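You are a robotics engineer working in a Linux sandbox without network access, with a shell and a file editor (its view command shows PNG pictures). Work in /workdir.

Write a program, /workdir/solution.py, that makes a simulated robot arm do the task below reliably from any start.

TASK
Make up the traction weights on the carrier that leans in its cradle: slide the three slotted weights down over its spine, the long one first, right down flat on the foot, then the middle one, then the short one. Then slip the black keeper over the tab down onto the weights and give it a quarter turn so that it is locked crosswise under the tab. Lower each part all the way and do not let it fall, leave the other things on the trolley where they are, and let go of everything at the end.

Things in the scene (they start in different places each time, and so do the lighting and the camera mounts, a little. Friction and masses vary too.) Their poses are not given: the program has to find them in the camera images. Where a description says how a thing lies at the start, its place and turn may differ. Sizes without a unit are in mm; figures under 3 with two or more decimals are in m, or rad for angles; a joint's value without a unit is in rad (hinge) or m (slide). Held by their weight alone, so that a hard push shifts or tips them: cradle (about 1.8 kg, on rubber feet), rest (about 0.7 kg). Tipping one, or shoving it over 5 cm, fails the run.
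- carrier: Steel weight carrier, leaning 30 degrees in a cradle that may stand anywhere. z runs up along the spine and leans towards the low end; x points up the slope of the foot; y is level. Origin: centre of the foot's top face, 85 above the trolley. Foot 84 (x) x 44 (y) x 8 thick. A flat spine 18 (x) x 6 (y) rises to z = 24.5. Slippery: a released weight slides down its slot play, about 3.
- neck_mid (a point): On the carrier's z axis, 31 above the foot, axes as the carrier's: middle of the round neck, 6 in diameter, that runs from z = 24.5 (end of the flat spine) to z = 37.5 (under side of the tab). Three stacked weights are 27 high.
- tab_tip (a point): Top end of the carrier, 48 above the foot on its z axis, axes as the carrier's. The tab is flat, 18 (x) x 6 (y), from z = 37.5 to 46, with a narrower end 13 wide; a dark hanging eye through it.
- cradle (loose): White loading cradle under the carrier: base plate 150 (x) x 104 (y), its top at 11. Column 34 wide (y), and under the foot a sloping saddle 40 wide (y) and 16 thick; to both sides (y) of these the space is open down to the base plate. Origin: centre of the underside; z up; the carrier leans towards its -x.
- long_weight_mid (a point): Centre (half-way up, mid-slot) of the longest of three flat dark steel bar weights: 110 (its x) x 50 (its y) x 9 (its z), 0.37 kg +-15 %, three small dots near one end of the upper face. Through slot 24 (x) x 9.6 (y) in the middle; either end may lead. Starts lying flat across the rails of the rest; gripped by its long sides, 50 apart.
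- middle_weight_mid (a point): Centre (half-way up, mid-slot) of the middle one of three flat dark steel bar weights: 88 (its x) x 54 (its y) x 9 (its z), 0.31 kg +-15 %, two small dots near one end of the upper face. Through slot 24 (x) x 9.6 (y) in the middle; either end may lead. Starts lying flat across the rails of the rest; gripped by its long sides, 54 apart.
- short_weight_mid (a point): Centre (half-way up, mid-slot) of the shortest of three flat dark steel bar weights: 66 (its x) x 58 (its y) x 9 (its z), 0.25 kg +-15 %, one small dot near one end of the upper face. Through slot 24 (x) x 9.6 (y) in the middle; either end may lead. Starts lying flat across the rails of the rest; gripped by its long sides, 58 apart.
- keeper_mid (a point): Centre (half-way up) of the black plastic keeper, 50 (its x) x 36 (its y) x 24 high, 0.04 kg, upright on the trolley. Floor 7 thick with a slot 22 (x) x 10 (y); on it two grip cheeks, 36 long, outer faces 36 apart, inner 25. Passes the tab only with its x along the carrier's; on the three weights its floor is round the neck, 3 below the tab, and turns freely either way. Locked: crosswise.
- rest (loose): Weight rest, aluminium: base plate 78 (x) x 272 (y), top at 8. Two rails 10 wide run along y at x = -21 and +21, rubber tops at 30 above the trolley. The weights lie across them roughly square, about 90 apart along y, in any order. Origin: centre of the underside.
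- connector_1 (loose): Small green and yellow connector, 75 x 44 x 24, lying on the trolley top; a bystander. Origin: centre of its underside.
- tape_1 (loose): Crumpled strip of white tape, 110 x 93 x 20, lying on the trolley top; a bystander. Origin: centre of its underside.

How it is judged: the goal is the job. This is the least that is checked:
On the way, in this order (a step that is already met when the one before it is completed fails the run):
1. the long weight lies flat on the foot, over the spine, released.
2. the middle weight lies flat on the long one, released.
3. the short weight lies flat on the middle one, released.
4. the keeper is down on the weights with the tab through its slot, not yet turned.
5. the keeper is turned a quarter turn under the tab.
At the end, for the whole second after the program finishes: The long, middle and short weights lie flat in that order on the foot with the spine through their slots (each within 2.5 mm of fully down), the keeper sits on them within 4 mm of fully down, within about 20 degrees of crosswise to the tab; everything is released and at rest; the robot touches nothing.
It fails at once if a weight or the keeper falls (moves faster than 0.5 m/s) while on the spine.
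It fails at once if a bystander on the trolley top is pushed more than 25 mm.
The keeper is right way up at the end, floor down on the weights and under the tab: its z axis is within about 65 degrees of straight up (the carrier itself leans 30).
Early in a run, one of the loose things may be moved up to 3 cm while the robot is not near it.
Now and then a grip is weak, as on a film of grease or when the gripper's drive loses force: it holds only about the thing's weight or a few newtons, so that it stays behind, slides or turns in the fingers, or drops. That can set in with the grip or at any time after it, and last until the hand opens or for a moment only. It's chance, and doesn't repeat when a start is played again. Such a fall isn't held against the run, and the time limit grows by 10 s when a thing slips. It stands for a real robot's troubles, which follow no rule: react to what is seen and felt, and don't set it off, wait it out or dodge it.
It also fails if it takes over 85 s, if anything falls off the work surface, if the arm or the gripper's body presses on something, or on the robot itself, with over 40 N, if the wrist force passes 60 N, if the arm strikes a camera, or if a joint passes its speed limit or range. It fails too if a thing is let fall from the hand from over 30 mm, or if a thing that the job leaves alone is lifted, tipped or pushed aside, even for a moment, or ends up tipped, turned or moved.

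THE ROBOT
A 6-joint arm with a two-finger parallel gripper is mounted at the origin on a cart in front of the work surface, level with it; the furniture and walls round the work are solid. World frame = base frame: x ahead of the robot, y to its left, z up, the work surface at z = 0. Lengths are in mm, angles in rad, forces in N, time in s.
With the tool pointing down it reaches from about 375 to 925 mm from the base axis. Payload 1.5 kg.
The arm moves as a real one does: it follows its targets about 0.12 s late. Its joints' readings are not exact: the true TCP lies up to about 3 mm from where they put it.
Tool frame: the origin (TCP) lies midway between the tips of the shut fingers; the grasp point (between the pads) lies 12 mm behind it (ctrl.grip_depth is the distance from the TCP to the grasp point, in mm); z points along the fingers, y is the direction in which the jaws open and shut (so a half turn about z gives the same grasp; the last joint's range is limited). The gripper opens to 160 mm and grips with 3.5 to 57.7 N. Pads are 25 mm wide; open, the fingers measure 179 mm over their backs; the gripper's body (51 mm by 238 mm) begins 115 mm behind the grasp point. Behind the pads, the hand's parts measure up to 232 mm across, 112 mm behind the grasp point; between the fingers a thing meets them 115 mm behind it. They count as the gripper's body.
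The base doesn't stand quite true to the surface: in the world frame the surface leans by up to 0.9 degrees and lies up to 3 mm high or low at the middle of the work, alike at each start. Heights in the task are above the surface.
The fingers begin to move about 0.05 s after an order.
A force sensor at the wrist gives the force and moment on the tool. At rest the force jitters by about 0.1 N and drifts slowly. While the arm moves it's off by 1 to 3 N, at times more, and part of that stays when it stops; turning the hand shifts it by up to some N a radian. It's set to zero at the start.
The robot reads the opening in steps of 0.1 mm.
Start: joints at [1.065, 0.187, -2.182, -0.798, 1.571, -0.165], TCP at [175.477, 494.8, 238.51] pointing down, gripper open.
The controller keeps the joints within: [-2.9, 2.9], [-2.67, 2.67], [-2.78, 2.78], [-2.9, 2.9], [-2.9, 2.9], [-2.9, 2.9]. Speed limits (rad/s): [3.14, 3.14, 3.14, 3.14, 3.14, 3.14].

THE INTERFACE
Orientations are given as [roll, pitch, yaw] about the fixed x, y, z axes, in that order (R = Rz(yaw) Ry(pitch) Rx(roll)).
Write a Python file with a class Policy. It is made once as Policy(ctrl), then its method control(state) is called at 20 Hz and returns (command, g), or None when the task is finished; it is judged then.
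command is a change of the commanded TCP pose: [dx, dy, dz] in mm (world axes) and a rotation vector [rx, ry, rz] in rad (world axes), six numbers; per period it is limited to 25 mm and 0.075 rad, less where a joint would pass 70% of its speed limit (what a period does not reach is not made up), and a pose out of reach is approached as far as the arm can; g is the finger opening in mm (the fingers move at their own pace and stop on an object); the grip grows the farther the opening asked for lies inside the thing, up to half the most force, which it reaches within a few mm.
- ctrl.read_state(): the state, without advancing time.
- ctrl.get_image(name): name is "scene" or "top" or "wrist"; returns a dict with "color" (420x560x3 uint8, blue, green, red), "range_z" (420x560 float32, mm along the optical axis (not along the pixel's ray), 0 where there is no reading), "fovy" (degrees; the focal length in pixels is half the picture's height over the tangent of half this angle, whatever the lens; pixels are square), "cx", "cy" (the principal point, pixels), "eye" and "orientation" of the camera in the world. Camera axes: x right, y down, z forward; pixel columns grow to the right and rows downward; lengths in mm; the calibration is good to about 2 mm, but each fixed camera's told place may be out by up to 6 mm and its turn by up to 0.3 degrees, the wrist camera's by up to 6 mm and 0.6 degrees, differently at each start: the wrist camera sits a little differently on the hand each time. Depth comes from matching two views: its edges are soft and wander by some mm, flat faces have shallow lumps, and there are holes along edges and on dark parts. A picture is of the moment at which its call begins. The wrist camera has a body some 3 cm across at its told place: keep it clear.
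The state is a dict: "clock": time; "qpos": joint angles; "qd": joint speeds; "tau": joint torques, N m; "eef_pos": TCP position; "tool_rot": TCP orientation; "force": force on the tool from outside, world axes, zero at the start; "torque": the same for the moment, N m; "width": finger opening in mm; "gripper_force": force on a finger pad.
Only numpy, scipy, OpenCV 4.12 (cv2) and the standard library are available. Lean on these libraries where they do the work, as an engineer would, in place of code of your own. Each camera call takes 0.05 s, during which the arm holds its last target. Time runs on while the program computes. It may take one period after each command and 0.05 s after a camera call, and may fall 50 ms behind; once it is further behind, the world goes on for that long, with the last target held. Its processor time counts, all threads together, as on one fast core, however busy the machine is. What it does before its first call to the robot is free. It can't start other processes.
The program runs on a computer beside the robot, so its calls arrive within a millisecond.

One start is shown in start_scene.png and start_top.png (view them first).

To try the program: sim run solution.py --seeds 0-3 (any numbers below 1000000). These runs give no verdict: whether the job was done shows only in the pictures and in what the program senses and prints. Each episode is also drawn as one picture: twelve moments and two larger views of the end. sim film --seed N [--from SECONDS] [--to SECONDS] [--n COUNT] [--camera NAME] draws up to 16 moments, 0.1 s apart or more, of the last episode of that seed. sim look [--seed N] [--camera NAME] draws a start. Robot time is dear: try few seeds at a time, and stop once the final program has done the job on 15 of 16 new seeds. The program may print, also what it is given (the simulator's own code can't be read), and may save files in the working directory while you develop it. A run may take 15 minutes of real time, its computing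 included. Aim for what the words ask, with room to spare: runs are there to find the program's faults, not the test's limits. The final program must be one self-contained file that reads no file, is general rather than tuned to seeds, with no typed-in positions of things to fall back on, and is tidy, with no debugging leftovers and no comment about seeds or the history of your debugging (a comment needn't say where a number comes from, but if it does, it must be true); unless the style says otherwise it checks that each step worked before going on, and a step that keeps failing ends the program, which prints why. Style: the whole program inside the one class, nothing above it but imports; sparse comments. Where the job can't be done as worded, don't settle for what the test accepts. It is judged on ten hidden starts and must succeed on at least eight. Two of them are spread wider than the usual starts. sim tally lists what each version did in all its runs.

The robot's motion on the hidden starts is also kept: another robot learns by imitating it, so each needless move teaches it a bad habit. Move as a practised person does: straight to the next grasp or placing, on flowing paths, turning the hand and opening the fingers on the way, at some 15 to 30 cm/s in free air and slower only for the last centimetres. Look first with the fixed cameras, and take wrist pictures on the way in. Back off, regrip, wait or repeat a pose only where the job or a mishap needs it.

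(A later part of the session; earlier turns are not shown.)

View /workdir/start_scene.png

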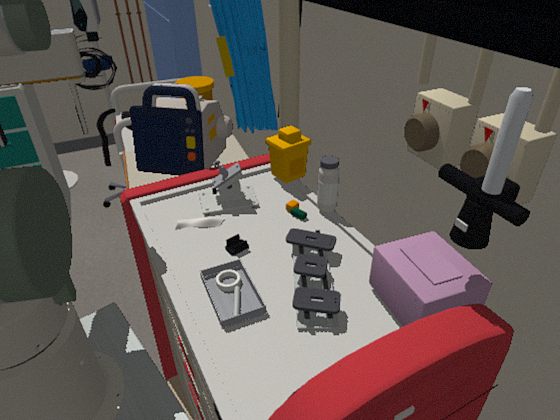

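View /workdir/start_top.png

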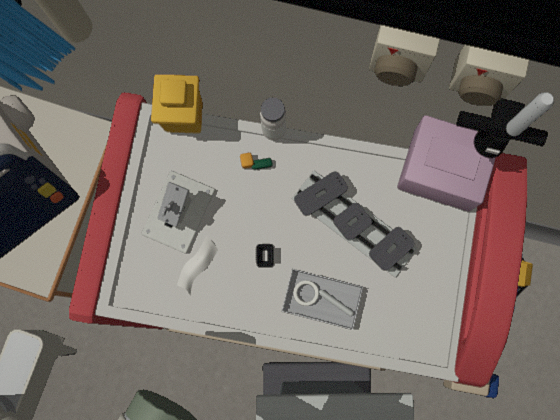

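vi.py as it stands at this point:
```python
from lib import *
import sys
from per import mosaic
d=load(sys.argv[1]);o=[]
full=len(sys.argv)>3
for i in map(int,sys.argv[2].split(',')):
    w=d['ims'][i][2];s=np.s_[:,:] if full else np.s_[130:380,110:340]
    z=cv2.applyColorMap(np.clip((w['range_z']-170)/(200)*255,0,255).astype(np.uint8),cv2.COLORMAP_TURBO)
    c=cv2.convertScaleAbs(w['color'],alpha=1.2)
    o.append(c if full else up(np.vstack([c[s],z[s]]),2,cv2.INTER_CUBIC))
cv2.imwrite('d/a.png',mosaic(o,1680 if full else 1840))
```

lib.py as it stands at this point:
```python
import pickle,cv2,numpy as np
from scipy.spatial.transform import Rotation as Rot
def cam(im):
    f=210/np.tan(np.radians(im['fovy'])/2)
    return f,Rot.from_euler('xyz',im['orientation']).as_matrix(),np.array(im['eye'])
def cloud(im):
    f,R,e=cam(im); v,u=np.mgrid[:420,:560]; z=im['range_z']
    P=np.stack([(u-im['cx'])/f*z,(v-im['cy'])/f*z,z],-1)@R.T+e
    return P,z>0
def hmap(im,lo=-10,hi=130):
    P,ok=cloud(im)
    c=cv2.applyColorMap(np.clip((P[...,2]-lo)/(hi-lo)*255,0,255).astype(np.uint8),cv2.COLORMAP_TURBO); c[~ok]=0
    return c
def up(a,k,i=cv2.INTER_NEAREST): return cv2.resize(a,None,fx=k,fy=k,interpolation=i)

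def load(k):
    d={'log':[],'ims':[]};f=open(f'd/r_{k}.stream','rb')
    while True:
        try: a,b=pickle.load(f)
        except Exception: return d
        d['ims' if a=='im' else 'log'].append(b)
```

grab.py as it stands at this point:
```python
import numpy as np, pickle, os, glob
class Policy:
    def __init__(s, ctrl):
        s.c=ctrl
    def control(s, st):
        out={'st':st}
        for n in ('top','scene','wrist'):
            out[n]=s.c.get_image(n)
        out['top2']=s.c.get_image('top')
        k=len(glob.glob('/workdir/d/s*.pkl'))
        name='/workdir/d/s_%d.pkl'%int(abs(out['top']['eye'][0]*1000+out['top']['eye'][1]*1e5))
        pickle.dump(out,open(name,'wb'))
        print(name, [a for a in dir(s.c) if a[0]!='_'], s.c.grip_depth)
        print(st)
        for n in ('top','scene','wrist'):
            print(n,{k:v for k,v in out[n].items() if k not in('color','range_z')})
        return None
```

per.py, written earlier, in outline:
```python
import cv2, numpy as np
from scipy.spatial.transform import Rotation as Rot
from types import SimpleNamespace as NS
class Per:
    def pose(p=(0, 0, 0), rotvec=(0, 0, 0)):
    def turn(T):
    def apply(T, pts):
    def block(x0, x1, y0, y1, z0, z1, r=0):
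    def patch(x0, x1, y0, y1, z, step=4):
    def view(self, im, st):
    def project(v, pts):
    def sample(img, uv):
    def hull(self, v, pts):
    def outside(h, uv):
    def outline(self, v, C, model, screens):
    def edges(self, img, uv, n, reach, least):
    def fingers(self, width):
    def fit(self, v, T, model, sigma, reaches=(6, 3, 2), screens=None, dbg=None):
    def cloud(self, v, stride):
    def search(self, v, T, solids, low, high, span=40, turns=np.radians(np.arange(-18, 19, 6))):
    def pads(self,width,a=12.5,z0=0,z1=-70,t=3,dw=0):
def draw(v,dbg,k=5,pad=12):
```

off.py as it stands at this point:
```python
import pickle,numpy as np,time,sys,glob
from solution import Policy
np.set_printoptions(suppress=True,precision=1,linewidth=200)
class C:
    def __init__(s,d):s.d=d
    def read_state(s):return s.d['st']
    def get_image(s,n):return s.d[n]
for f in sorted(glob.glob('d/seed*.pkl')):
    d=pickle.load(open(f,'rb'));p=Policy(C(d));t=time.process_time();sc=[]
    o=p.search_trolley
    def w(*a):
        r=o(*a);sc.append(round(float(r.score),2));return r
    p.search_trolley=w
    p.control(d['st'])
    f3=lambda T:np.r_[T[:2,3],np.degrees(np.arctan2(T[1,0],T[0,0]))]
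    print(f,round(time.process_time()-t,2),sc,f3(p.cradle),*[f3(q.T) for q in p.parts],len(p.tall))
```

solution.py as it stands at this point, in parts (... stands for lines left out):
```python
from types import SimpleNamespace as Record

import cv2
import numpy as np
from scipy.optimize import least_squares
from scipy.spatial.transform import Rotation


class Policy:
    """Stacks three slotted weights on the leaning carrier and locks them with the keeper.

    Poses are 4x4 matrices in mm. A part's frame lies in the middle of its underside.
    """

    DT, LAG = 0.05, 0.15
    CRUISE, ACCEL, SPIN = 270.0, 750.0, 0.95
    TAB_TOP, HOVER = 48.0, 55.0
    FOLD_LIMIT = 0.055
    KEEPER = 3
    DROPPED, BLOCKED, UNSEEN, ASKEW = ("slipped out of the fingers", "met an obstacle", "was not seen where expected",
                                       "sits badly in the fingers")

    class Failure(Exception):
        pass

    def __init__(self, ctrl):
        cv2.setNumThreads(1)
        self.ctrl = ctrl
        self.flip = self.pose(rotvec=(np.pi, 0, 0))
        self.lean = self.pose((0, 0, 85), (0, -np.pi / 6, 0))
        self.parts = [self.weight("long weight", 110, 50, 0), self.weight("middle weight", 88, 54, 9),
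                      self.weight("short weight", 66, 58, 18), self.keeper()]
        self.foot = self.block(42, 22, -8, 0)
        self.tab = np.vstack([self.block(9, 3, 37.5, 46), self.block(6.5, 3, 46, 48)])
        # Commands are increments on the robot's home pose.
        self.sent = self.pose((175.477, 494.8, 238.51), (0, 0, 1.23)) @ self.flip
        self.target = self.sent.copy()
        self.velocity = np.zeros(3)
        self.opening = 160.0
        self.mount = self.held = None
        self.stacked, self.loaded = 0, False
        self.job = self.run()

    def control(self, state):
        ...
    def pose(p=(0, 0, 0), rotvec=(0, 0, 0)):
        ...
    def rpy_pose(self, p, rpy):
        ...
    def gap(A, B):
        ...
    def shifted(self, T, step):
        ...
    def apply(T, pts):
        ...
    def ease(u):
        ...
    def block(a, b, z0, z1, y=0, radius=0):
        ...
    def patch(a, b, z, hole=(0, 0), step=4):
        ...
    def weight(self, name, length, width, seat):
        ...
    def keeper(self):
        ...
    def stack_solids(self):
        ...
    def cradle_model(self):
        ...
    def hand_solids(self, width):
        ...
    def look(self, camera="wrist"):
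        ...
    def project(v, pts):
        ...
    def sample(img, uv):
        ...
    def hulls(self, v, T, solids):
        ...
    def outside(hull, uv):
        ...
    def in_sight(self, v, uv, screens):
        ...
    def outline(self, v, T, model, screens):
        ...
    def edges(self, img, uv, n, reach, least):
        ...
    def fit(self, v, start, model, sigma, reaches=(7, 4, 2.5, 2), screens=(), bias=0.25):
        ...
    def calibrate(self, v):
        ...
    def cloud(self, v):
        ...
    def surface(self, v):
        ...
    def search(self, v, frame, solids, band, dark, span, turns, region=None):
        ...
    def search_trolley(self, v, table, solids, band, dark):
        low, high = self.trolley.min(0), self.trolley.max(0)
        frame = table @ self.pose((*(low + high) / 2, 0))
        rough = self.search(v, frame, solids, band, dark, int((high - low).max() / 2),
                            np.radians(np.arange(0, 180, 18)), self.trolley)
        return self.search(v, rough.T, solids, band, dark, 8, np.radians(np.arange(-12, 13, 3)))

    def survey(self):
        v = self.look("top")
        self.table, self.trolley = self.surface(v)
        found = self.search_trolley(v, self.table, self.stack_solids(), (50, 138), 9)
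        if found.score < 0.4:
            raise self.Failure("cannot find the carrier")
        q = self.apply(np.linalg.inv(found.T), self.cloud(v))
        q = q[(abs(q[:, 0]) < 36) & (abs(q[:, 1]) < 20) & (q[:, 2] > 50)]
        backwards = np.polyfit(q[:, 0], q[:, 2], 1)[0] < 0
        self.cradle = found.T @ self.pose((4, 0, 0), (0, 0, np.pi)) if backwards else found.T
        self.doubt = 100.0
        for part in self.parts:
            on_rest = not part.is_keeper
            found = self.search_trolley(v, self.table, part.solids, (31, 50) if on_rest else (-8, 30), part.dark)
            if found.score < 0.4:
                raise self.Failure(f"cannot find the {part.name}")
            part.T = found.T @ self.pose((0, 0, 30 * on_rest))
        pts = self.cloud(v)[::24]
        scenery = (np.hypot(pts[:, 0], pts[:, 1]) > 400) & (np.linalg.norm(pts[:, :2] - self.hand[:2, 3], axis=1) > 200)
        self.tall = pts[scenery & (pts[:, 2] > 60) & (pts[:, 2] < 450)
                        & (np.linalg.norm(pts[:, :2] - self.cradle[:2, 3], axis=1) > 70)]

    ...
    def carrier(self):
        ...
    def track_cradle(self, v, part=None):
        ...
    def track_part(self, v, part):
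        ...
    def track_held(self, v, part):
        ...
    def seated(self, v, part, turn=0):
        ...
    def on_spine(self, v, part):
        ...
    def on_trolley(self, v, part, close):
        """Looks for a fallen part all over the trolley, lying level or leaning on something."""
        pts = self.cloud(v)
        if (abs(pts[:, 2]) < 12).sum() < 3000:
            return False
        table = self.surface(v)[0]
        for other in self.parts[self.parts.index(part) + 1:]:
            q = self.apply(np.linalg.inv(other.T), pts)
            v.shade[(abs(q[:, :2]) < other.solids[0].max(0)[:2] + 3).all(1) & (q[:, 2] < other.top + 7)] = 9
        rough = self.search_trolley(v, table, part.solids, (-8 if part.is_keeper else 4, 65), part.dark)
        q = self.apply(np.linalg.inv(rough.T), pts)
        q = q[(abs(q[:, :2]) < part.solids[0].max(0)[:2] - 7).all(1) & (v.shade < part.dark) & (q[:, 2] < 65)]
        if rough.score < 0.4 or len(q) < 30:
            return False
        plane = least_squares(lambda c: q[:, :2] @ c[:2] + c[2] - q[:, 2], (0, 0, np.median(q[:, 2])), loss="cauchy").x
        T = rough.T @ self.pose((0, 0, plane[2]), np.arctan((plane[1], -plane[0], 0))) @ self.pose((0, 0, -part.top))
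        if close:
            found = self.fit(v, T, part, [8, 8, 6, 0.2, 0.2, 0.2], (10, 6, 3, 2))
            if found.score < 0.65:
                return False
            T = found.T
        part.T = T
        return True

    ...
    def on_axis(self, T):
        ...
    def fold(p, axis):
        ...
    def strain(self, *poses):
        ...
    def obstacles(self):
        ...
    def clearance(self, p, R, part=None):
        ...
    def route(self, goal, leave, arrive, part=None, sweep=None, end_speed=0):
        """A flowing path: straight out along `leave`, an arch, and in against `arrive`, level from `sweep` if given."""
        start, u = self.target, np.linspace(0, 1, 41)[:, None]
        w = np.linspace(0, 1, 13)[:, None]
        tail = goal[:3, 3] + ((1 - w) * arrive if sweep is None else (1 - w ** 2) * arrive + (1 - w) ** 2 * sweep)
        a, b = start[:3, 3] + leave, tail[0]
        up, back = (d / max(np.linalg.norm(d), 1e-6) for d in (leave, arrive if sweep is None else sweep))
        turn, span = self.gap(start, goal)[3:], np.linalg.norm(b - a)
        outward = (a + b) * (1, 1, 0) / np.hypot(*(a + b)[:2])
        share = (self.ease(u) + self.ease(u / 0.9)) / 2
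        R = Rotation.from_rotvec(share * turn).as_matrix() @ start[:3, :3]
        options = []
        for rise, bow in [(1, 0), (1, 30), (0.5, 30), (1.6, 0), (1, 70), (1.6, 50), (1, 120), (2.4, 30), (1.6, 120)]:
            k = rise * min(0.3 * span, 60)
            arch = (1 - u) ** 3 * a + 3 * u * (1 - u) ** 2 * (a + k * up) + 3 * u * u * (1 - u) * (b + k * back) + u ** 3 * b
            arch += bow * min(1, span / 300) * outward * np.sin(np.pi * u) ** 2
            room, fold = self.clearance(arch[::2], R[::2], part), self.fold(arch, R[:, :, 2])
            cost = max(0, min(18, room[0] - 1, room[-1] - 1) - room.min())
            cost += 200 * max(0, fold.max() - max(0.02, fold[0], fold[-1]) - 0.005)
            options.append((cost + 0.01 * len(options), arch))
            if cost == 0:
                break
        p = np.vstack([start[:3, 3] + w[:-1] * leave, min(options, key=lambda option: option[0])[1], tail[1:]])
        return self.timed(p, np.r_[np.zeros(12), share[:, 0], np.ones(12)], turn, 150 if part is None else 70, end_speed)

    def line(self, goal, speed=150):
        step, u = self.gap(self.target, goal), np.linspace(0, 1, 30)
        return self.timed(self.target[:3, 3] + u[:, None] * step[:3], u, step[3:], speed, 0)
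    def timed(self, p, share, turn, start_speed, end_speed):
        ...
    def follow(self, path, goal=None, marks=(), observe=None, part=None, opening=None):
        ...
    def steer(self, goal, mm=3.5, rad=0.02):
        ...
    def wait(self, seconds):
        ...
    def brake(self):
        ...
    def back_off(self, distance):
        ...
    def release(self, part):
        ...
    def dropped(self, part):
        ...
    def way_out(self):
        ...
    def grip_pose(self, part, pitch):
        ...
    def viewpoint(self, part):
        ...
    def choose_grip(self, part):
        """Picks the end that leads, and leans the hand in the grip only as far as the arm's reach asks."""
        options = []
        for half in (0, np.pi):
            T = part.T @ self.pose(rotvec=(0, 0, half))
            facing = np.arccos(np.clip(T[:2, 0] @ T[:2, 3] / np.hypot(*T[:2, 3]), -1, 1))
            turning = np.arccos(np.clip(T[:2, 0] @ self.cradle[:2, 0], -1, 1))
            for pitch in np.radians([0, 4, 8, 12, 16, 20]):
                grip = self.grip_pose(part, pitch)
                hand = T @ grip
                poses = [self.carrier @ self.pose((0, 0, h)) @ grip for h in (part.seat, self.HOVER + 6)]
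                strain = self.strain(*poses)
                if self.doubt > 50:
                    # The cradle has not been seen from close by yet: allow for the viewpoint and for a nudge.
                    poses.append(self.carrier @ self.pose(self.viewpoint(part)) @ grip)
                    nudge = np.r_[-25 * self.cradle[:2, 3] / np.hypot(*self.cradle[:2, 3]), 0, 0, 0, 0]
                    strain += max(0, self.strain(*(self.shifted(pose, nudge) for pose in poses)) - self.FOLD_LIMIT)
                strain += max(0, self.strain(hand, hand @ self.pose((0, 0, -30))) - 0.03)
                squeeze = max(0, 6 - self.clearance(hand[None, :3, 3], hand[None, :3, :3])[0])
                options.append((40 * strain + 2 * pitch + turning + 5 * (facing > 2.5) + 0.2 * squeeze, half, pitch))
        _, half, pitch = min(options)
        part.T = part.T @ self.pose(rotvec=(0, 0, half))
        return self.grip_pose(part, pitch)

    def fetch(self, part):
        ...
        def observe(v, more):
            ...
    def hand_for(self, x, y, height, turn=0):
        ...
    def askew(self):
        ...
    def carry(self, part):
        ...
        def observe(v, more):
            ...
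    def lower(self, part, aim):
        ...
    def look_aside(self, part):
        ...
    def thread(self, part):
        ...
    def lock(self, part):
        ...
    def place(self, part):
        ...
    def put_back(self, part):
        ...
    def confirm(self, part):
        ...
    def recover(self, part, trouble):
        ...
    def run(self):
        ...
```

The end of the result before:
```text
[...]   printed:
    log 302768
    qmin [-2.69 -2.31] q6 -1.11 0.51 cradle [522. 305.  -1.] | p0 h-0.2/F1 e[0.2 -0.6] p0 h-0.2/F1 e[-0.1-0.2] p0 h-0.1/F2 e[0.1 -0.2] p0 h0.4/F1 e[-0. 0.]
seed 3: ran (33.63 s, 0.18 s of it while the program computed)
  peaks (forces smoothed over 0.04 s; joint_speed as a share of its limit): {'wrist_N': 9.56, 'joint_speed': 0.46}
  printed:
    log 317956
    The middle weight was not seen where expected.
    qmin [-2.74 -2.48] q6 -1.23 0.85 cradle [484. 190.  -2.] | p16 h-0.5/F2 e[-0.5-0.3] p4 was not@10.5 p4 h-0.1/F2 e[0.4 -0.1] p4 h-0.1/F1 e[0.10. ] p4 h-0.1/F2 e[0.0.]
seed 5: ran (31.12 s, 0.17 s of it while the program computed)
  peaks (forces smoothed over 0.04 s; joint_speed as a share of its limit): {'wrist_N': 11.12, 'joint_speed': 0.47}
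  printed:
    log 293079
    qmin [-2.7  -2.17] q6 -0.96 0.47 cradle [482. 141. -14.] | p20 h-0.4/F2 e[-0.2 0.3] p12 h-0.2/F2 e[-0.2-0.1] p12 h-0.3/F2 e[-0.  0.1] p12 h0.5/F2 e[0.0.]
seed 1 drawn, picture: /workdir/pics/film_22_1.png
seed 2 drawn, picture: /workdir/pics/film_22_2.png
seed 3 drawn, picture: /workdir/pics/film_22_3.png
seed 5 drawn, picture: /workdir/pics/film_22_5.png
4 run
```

```bash
cd /workdir; head -44 d/r_317956.txt | cut -c1-200; python3 vi.py 317956 10,11,12 f; python3 - <<'E'
from lib import *
for k in(317956,293079,302768):
    L=load(k)['log'];q=np.array([l[0]['qpos'][2] for l in L]);t=np.array([l[0]['clock'] for l in L]);print(k,t[q<-2.695].round(1),q.min())
E
```

View /workdir/d/a.png

```text
  0.00 survey ['0.99/177', '0.99/177', '0.99/177', '0.99/177', '0.99/177', '0.99/177', '0.99/177', '0.99/177'] [491.96 203.01   3.81   0.27   0.78  -3.  ]
  0.00 grip long weight [580.82  47.71  31.79  -0.51   0.65 -60.  ] pitch 16.0
  0.00 follow [491.96 203.01] T 3.24 L 662.78 w 160.01 gf 0.0
  0.00 cpu 0.28
  2.78 part True ['1.00/168'] im 2 [583.22  52.79  26.92   0.14   0.82 -58.3 ] hand [-73. -20.  83.]
  3.13 part True ['0.99/165'] im 3 [583.01  52.99  27.02  -0.42   0.44 -58.32] hand [-10.  -5.  48.]
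  3.63   -> None
  3.88 follow [489.97 203.12] T 2.22 L 293.53 w 49.49 gf 28.86
  5.03 held True ['0.96/109'] im 5 [  3.03  -0.08  -3.83   0.17 -15.49   0.42] on carrier [  39.17 -123.53   19.83   -8.24   10.12  -24.76]
  5.03 cradle True ['0.19/18', '0.75/62'] im 5 meas [ -2.2  -14.93   0.24  -0.59   1.32  -1.67] est [465.66 187.75 129.79   0.68 -27.91  -2.02] doubt 1.6 hand [  44. -106.   24.]
  5.68 held True ['0.99/111'] im 6 [  2.87  -0.01  -3.83  -0.23 -15.35   0.39] on carrier [ -1.84 -59.46  66.24  -0.41   0.35  -0.48]
  5.68 cradle True ['0.87/132'] im 6 meas [-4.79  1.03 -0.14 -0.21 -1.05 -0.53] est [461.54 188.93 127.44   0.76 -28.95  -2.64] doubt 0.15 hand [  2. -61.  71.]
  6.18 held True ['0.98/110'] im 7 [  2.92  -0.1   -3.83  -0.36 -15.28   0.52] on carrier [ 0.69 -5.8  60.82 -0.08  0.16  0.17]
  6.33   -> None
  8.53 lower -0.5 F [ 1.82  0.78 10.47]
  8.53 held True ['0.96/105'] im 8 [  2.86  -0.08  -3.9   -0.27 -15.35   0.46] on carrier [ 0.4   0.17 -0.56  0.08 -0.17 -0.08]
  8.73 seated True ['0.96/142'] im 9 [-3.58  0.35 -0.63 -0.77 -0.24 -0.23]
  8.73 cradle True ['0.84/118'] im 9 meas [-0.52 -0.3  -0.5   0.19 -0.27  0.36] est [461.33 188.67 126.81   0.75 -29.2   -2.28] doubt 0.11 hand [1. 1. 5.]
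  8.73 grip middle weight [582.35  44.86  31.76  -0.44   0.7  -54.  ] pitch 4.0
  8.73 follow [483.6  189.39] T 2.08 L 321.98 w 61.7 gf 0.0
 10.08 part False ['0.08/11', '0.25/34'] im 10 [582.35  44.86  31.76  -0.44   0.7  -54.  ] hand [-68.   2.  97.]
 10.48 part False ['0.06/9', '0.21/29'] im 11 [582.35  44.86  31.76  -0.44   0.7  -54.  ] hand [-6. -1. 48.]
 10.48   -> was not seen where expected
 10.93 part False ['0.11/16', '0.32/45'] im 12 [582.35  44.86  31.76  -0.44   0.7  -54.  ] hand [ 3. -0. 19.]
 10.93 on_trolley True ['0.85/105'] im 12 [459.65 -71.93  26.69  -0.21  -0.54 126.85]
 10.93 grip middle weight [459.65 -71.93  26.69   0.21   0.54 -53.15] pitch 4.0
 10.93 follow [483.6  189.39] T 1.51 L 245.24 w 71.98 gf 0.0
 11.78 part True ['1.00/115'] im 13 [460.42 -70.99  27.18   0.12   0.79 -53.2 ] hand [-5. 68. 74.]
 12.13 part True ['1.00/147'] im 14 [460.25 -71.14  27.54  -0.02   0.53 -53.17] hand [ 2.  5. 45.]
 12.63   -> None
 12.88 follow [483.6  189.39] T 1.91 L 320.61 w 53.68 gf 28.84
 14.13 held True ['1.00/106'] im 15 [-0.54  0.   -2.36 -0.38 -3.23  0.01] on carrier [ 16.36 -95.72  40.07  -6.24   9.27 -17.72]
 14.13 cradle True ['0.92/45'] im 15 meas [ 0.46  0.17  0.61 -0.1   0.03 -0.39] est [461.35 188.7  126.93   0.77 -29.19  -2.34] doubt 0.14 hand [ 17. -96.  42.]
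 14.78 held True ['1.00/106'] im 16 [-0.21  0.07 -2.3   0.01 -3.39  0.12] on carrier [ 0.02 -0.06 62.49  0.55  0.1   0.04]
 14.93   -> None
 16.93 lower 8.86 F [ 2.16  1.43 12.19]
 16.93 held True ['0.98/94'] im 17 [-0.18 -0.13 -2.25 -0.31 -3.06  0.32] on carrier [ 0.95 -0.03  8.9  -0.28  0.14  0.19]
 17.13 seated True ['0.99/132'] im 18 [-2.52  0.11  8.92 -0.66  0.09  0.08]
 17.13 cradle True ['0.87/74'] im 18 meas [ 0.46 -0.06  0.01  0.03  0.12 -0.05] est [461.71 188.63 127.14   0.83 -29.08  -2.39] doubt 0.11 hand [ 2.  0. 12.]
 17.13 grip short weight [522.35 -15.14  32.24  -0.51   0.65 -60.  ] pitch 4.0
 17.13 follow [483.72 189.47] T 2.21 L 332.53 w 65.88 gf 0.0
 18.63 part True ['0.52/63', '0.97/117'] im 19 [522.41  -6.97  27.36  -0.22   1.11 -60.6 ] hand [-61.   0.  95.]
 19.03 part True ['0.98/131'] im 20 [522.59  -7.21  27.3   -0.23   0.35 -60.88] hand [-4. -2. 46.]
 19.53   -> None
317956 [24.3 24.4 24.4 24.5 27.4 27.4 27.5 27.5 27.6 27.6 27.7 27.7 27.8 27.8
 27.9 27.9 28.  28. ] -2.7410557199257317
293079 [15.2 15.3 15.3] -2.6973190807222687
302768 [] -2.6932298105184147
```

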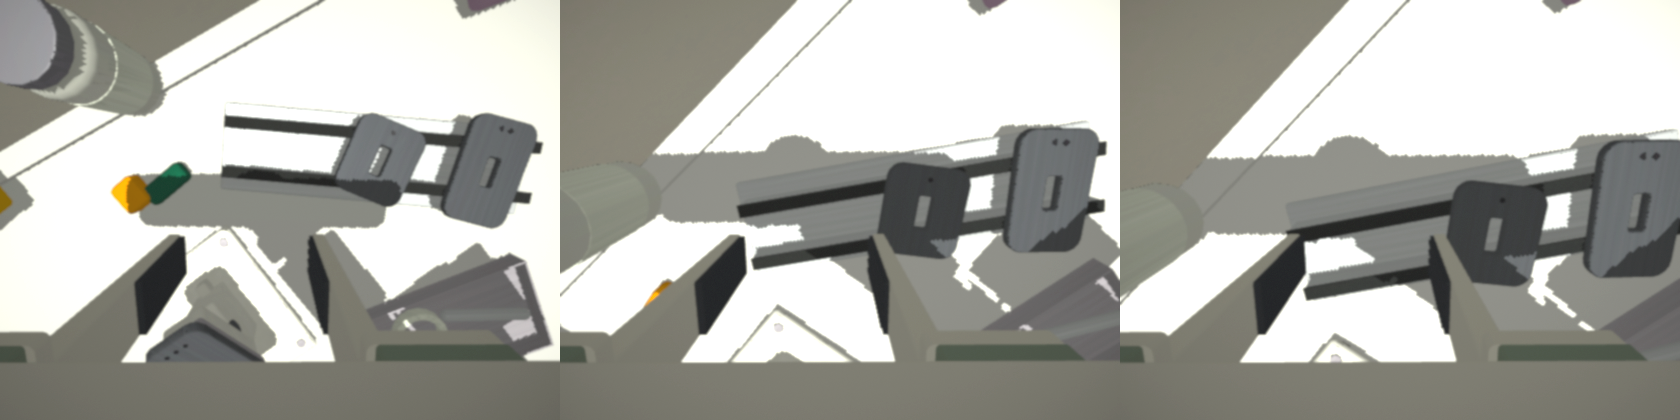

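```bash
cd /workdir; cat > grab.py <<'E'
import pickle
class Policy:
    def __init__(s, ctrl): s.c=ctrl
    def control(s, st):
        out={'st':st}
        for n in ('top','scene','wrist'): out[n]=s.c.get_image(n)
        pickle.dump(out,open('/workdir/d/seedx%d.pkl'%abs(out['top']['eye'][0]*1000),'wb'))
E
sim run grab.py --seeds 8-23 | tail -1
python3 - <<'E'
s=open('solution.py').read()
def rep(a,b,new):
    global s
    i=s.index(a);j=s.index(b,i) if b else len(s);s=s[:i]+new+s[j:]
def sub(a,b):
    global s
    assert s.count(a)==1,a;s=s.replace(a,b)
rep("    def survey(","    @property",'''    def ignore(self, v, T, half, top=np.inf):
        q = self.apply(np.linalg.inv(T), self.cloud(v))
        v.shade[(abs(q[:, 0]) < half[0]) & (abs(q[:, 1]) < half[1]) & (q[:, 2] < top)] = np.inf

    def survey(self):
        v = self.look("top")
        self.table, self.trolley = self.surface(v)
        pts, carrier_band, weight_band = self.cloud(v), (50, 138), (18, 50)
        scenery = pts[::24][np.linalg.norm(pts[::24, :2] - self.hand[:2, 3], axis=1) > 200]
        near = (pts[:, :2] > self.trolley.min(0) - 30).all(1) & (pts[:, :2] < self.trolley.max(0) + 30).all(1) & (pts[:, 2] > -30)
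        v.points, v.shade = pts[near], v.shade[near]

        found = self.search_trolley(v, self.table, self.stack_solids(), carrier_band, 9)
        if found.score < 0.4:
            raise self.Failure("cannot find the carrier")
        q = self.apply(np.linalg.inv(found.T), v.points)
        q = q[(abs(q[:, 0]) < 36) & (abs(q[:, 1]) < 20) & (q[:, 2] > 50)]
        backwards = np.polyfit(q[:, 0], q[:, 2], 1)[0] < 0
        self.cradle = found.T @ self.pose((4, 0, 0), (0, 0, np.pi)) if backwards else found.T
        self.ignore(v, self.cradle, (60, 35))
        self.tall = scenery[(np.hypot(scenery[:, 0], scenery[:, 1]) > 400) & (scenery[:, 2] > 60) & (scenery[:, 2] < 450)
                            & (np.linalg.norm(scenery[:, :2] - self.cradle[:2, 3], axis=1) > 70)]

        weights, keeper, matches = self.parts[:self.KEEPER], self.parts[self.KEEPER], []
        for _ in weights:
            spot = self.search_trolley(v, self.table, weights[1].solids, weight_band, weights[1].dark).T
            matches.append([self.search(v, spot, w.solids, weight_band, w.dark, 20, np.radians(np.arange(-12, 13, 3)))
                            for w in weights])
            self.ignore(v, max(matches[-1], key=lambda m: m.score).T, (60, 34))
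        for spot, k in zip(*linear_sum_assignment([[m.score for m in row] for row in matches], maximize=True)):
            weights[k].T, weights[k].score = matches[spot][k].T @ self.pose((0, 0, 30)), matches[spot][k].score
        found = self.search_trolley(v, self.table, keeper.solids, (-8, 30), keeper.dark)
        keeper.T, keeper.score = found.T, found.score
        for part in self.parts:
            if part.score < 0.4:
                raise self.Failure(f"cannot find the {part.name}")

''')
sub('''            q = self.apply(np.linalg.inv(other.T), pts)
            v.shade[(abs(q[:, :2]) < other.solids[0].max(0)[:2] + 3).all(1) & (q[:, 2] < other.top + 7)] = 9
''','''            self.ignore(v, other.T, other.solids[0].max(0) + 3, other.top + 7)
''')
sub("import least_squares","import least_squares, linear_sum_assignment")
sub("self.stacked, self.loaded = 0, False\n","self.stacked, self.loaded = 0, False\n        self.doubt = 100.0  # variance of the tab's place, mm^2\n")
rep("        share = (self.ease(u) + self.ease(u / 0.9)) / 2","        p = np.vstack([start",'''        options = []
        for rise, bow, timing in self.ARCHES:
            k = rise * min(0.3 * span, 60)
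            arch = (1 - u) ** 3 * a + 3 * u * (1 - u) ** 2 * (a + k * up) + 3 * u * u * (1 - u) * (b + k * back) + u ** 3 * b
            arch += bow * min(1, span / 300) * outward * np.sin(np.pi * u) ** 2
            share = (self.ease(u ** timing) + self.ease(u ** timing / 0.9)) / 2
            R = Rotation.from_rotvec(share * turn).as_matrix() @ start[:3, :3]
            fold = self.fold(arch, R[:, :, 2])
            cost = 500 * max(0, fold.max() - max(0.01, fold[0], fold[-1]) - 0.01)
            if not options or cost < min(option[0] for option in options):
                room = self.clearance(arch[::2], R[::2], part)
                cost += max(0, min(16, room[0] - 1, room[-1] - 1) - room.min())
                options.append((cost, arch, share))
            if cost == 0:
                break
        _, arch, share = min(options, key=lambda option: option[0])
''')
sub("min(options, key=lambda option: option[0])[1], tail[1:]","arch, tail[1:]")
sub("    FOLD_LIMIT = 0.055\n","""    FOLD_LIMIT = 0.055
    # Shapes of a transfer, plainest first: height of the arch, outward bow in mm, lateness of the hand's turn.
    ARCHES = sorted(product((1, 0.5, 1.6, 2.4), (0, 30, 70, 120), (1, 0.65, 1.6)),
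                    key=lambda shape: abs(shape[0] - 1) + shape[1] / 70 + 0.3 * (shape[2] != 1))
""")
sub("from types import","from itertools import product\nfrom types import")
open('solution.py','w').write(s)
E
cat > off.py <<'E'
import pickle,numpy as np,time,sys,glob,cv2
import solution
from solution import Policy
from per import mosaic
np.set_printoptions(suppress=True,precision=2,linewidth=200)
class C:
    def __init__(s,d):s.d=d
    def read_state(s):return s.d['st']
    def get_image(s,n):return s.d[n]
lsa=solution.linear_sum_assignment
def w(M,maximize):
    global marg
    import itertools
    x=sorted(sum(M[i][j] for i,j in enumerate(pp)) for pp in itertools.permutations(range(3)));marg=x[-1]-x[-2];return lsa(M,maximize=True)
solution.linear_sum_assignment=w
o=[]
for f in sorted(glob.glob('d/seed*.pkl')):
    d=pickle.load(open(f,'rb'));p=Policy(C(d));t=time.process_time()
    p.control(d['st']);t=time.process_time()-t
    f3=lambda T:np.r_[T[:2,3],np.degrees(np.arctan2(T[1,0],T[0,0]))].round()
    v=p.look('top');pts=p.cloud(v);sh=[];im=d['top']['color'].copy()
    for q,col in zip(p.parts,[(0,0,255),(0,255,0),(255,0,0),(0,255,255)]):
        x=p.apply(np.linalg.inv(q.T),pts);k=(abs(x[:,0])<20)&(abs(x[:,1])<(15 if q.is_keeper else 20))&(abs(x[:,1])>8);sh.append(np.median(v.shade[k]))
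        cv2.polylines(im,[np.int32(p.hulls(v,q.T,q.solids[:1])[0].uv.round())],True,col)
    cv2.polylines(im,[np.int32(h.uv.round()) for h in p.hulls(v,p.carrier,[p.foot,p.tab])],True,(255,0,255))
    o.append(im[130:350,130:450])
    print(f[6:],round(t,2),np.array([q.score for q in p.parts]),round(marg,2),'shade',np.array(sh),f3(p.cradle),f3(p.parts[3].T))
cv2.imwrite('d/a.png',mosaic(o,1920))
E
python3 off.py
```

View /workdir/d/a.png

```text
16 run
0.pkl 0.9 [0.8  0.81 0.79 0.78] 0.33 shade [0.45 0.46 0.47 0.2 ] [518. 227. -21.] [390. 274.  33.]
1.pkl 0.98 [0.83 0.8  0.66 0.77] 0.26 shade [0.46 0.47 0.47 0.15] [600. 272.   9.] [388. 286.  96.]
2.pkl 0.96 [0.8  0.81 0.79 0.76] 0.3 shade [0.45 0.45 0.44 0.19] [536. 307.  -3.] [472.  95.   6.]
3.pkl 0.95 [0.81 0.79 0.74 0.68] 0.32 shade [0.45 0.46 0.46 0.34] [493. 204.   3.] [377. 195.  42.]
4.pkl 0.97 [0.79 0.78 0.66 0.74] 0.25 shade [0.49 0.49 0.49 0.2 ] [590. 325.   3.] [362. 321.  24.]
5.pkl 1.09 [0.81 0.81 0.77 0.72] 0.35 shade [0.47 0.47 0.47 0.25] [470. 153. -15.] [438. 306.  42.]
6.pkl 1.07 [0.81 0.78 0.79 0.67] 0.34 shade [0.55 0.57 0.58 0.39] [613. 322.  -3.] [437. 160.  87.]
7.pkl 1.02 [0.83 0.78 0.64 0.73] 0.24 shade [0.46 0.45 0.46 0.22] [587. 294. -15.] [409. 181.  -6.]
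x287544.pkl 0.86 [0.8  0.42 0.72 0.77] 0.03 shade [0.45 0.43 0.44 0.19] [528. 219.  -9.] [394. 281.  15.]
x290560.pkl 1.01 [0.82 0.79 0.74 0.72] 0.31 shade [0.47 0.47 0.46 0.19] [564. 227.  -6.] [409. 217.  15.]
x290647.pkl 1.03 [0.78 0.78 0.7  0.77] 0.3 shade [0.46 0.48 0.49 0.22] [579. 154.   9.] [415. 239. 174.]
x291853.pkl 1.18 [0.8  0.77 0.74 0.71] 0.3 shade [0.46 0.45 0.45 0.24] [524. 160. -15.] [406. 287.  39.]
x292481.pkl 1.01 [0.83 0.79 0.62 0.74] 0.17 shade [0.4  0.41 0.41 0.2 ] [577. 227.   9.] [424. 185. 105.]
x293652.pkl 1.11 [0.82 0.8  0.8  0.8 ] 0.31 shade [0.45 0.46 0.46 0.15] [588. 276. -21.] [462. 207.  84.]
x296233.pkl 1.16 [0.8  0.79 0.78 0.64] 0.35 shade [0.57 0.58 0.59 0.44] [512. 216. -21.] [360. 251. 150.]
x297703.pkl 1.0 [0.8  0.77 0.65 0.72] 0.28 shade [0.5  0.5  0.5  0.23] [558. 235. -15.] [370. 295.  66.]
x298095.pkl 0.97 [0.79 0.81 0.75 0.7 ] 0.32 shade [0.45 0.5  0.47 0.36] [456. 319. -27.] [458. 147. 138.]
x299978.pkl 1.05 [0.77 0.77 0.6  0.8 ] 0.14 shade [0.41 0.41 0.42 0.15] [603. 219.   3.] [410. 161. 120.]
x305735.pkl 1.01 [0.82 0.81 0.78 0.66] 0.32 shade [0.53 0.51 0.53 0.37] [572. 311. -15.] [506. 157.   6.]
x313372.pkl 1.03 [0.78 0.83 0.67 0.72] 0.27 shade [0.46 0.47 0.46 0.37] [602. 204.  -9.] [438. 193.  87.]
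x315750.pkl 0.99 [0.83 0.77 0.67 0.65] 0.23 shade [0.53 0.54 0.51 0.43] [595. 227.  -6.] [445. 291.   6.]
x316594.pkl 1.04 [0.78 0.79 0.75 0.7 ] 0.32 shade [0.54 0.54 0.54 0.38] [602. 271. -15.] [386. 239. 114.]
x319136.pkl 1.09 [0.77 0.79 0.75 0.71] 0.31 shade [0.5  0.52 0.52 0.25] [554. 173.   3.] [376. 203.  78.]
x323075.pkl 0.98 [0.82 0.74 0.81 0.82] 0.29 shade [0.48 0.53 0.51 0.16] [481. 206.  -3.] [388. 316.   6.]
```

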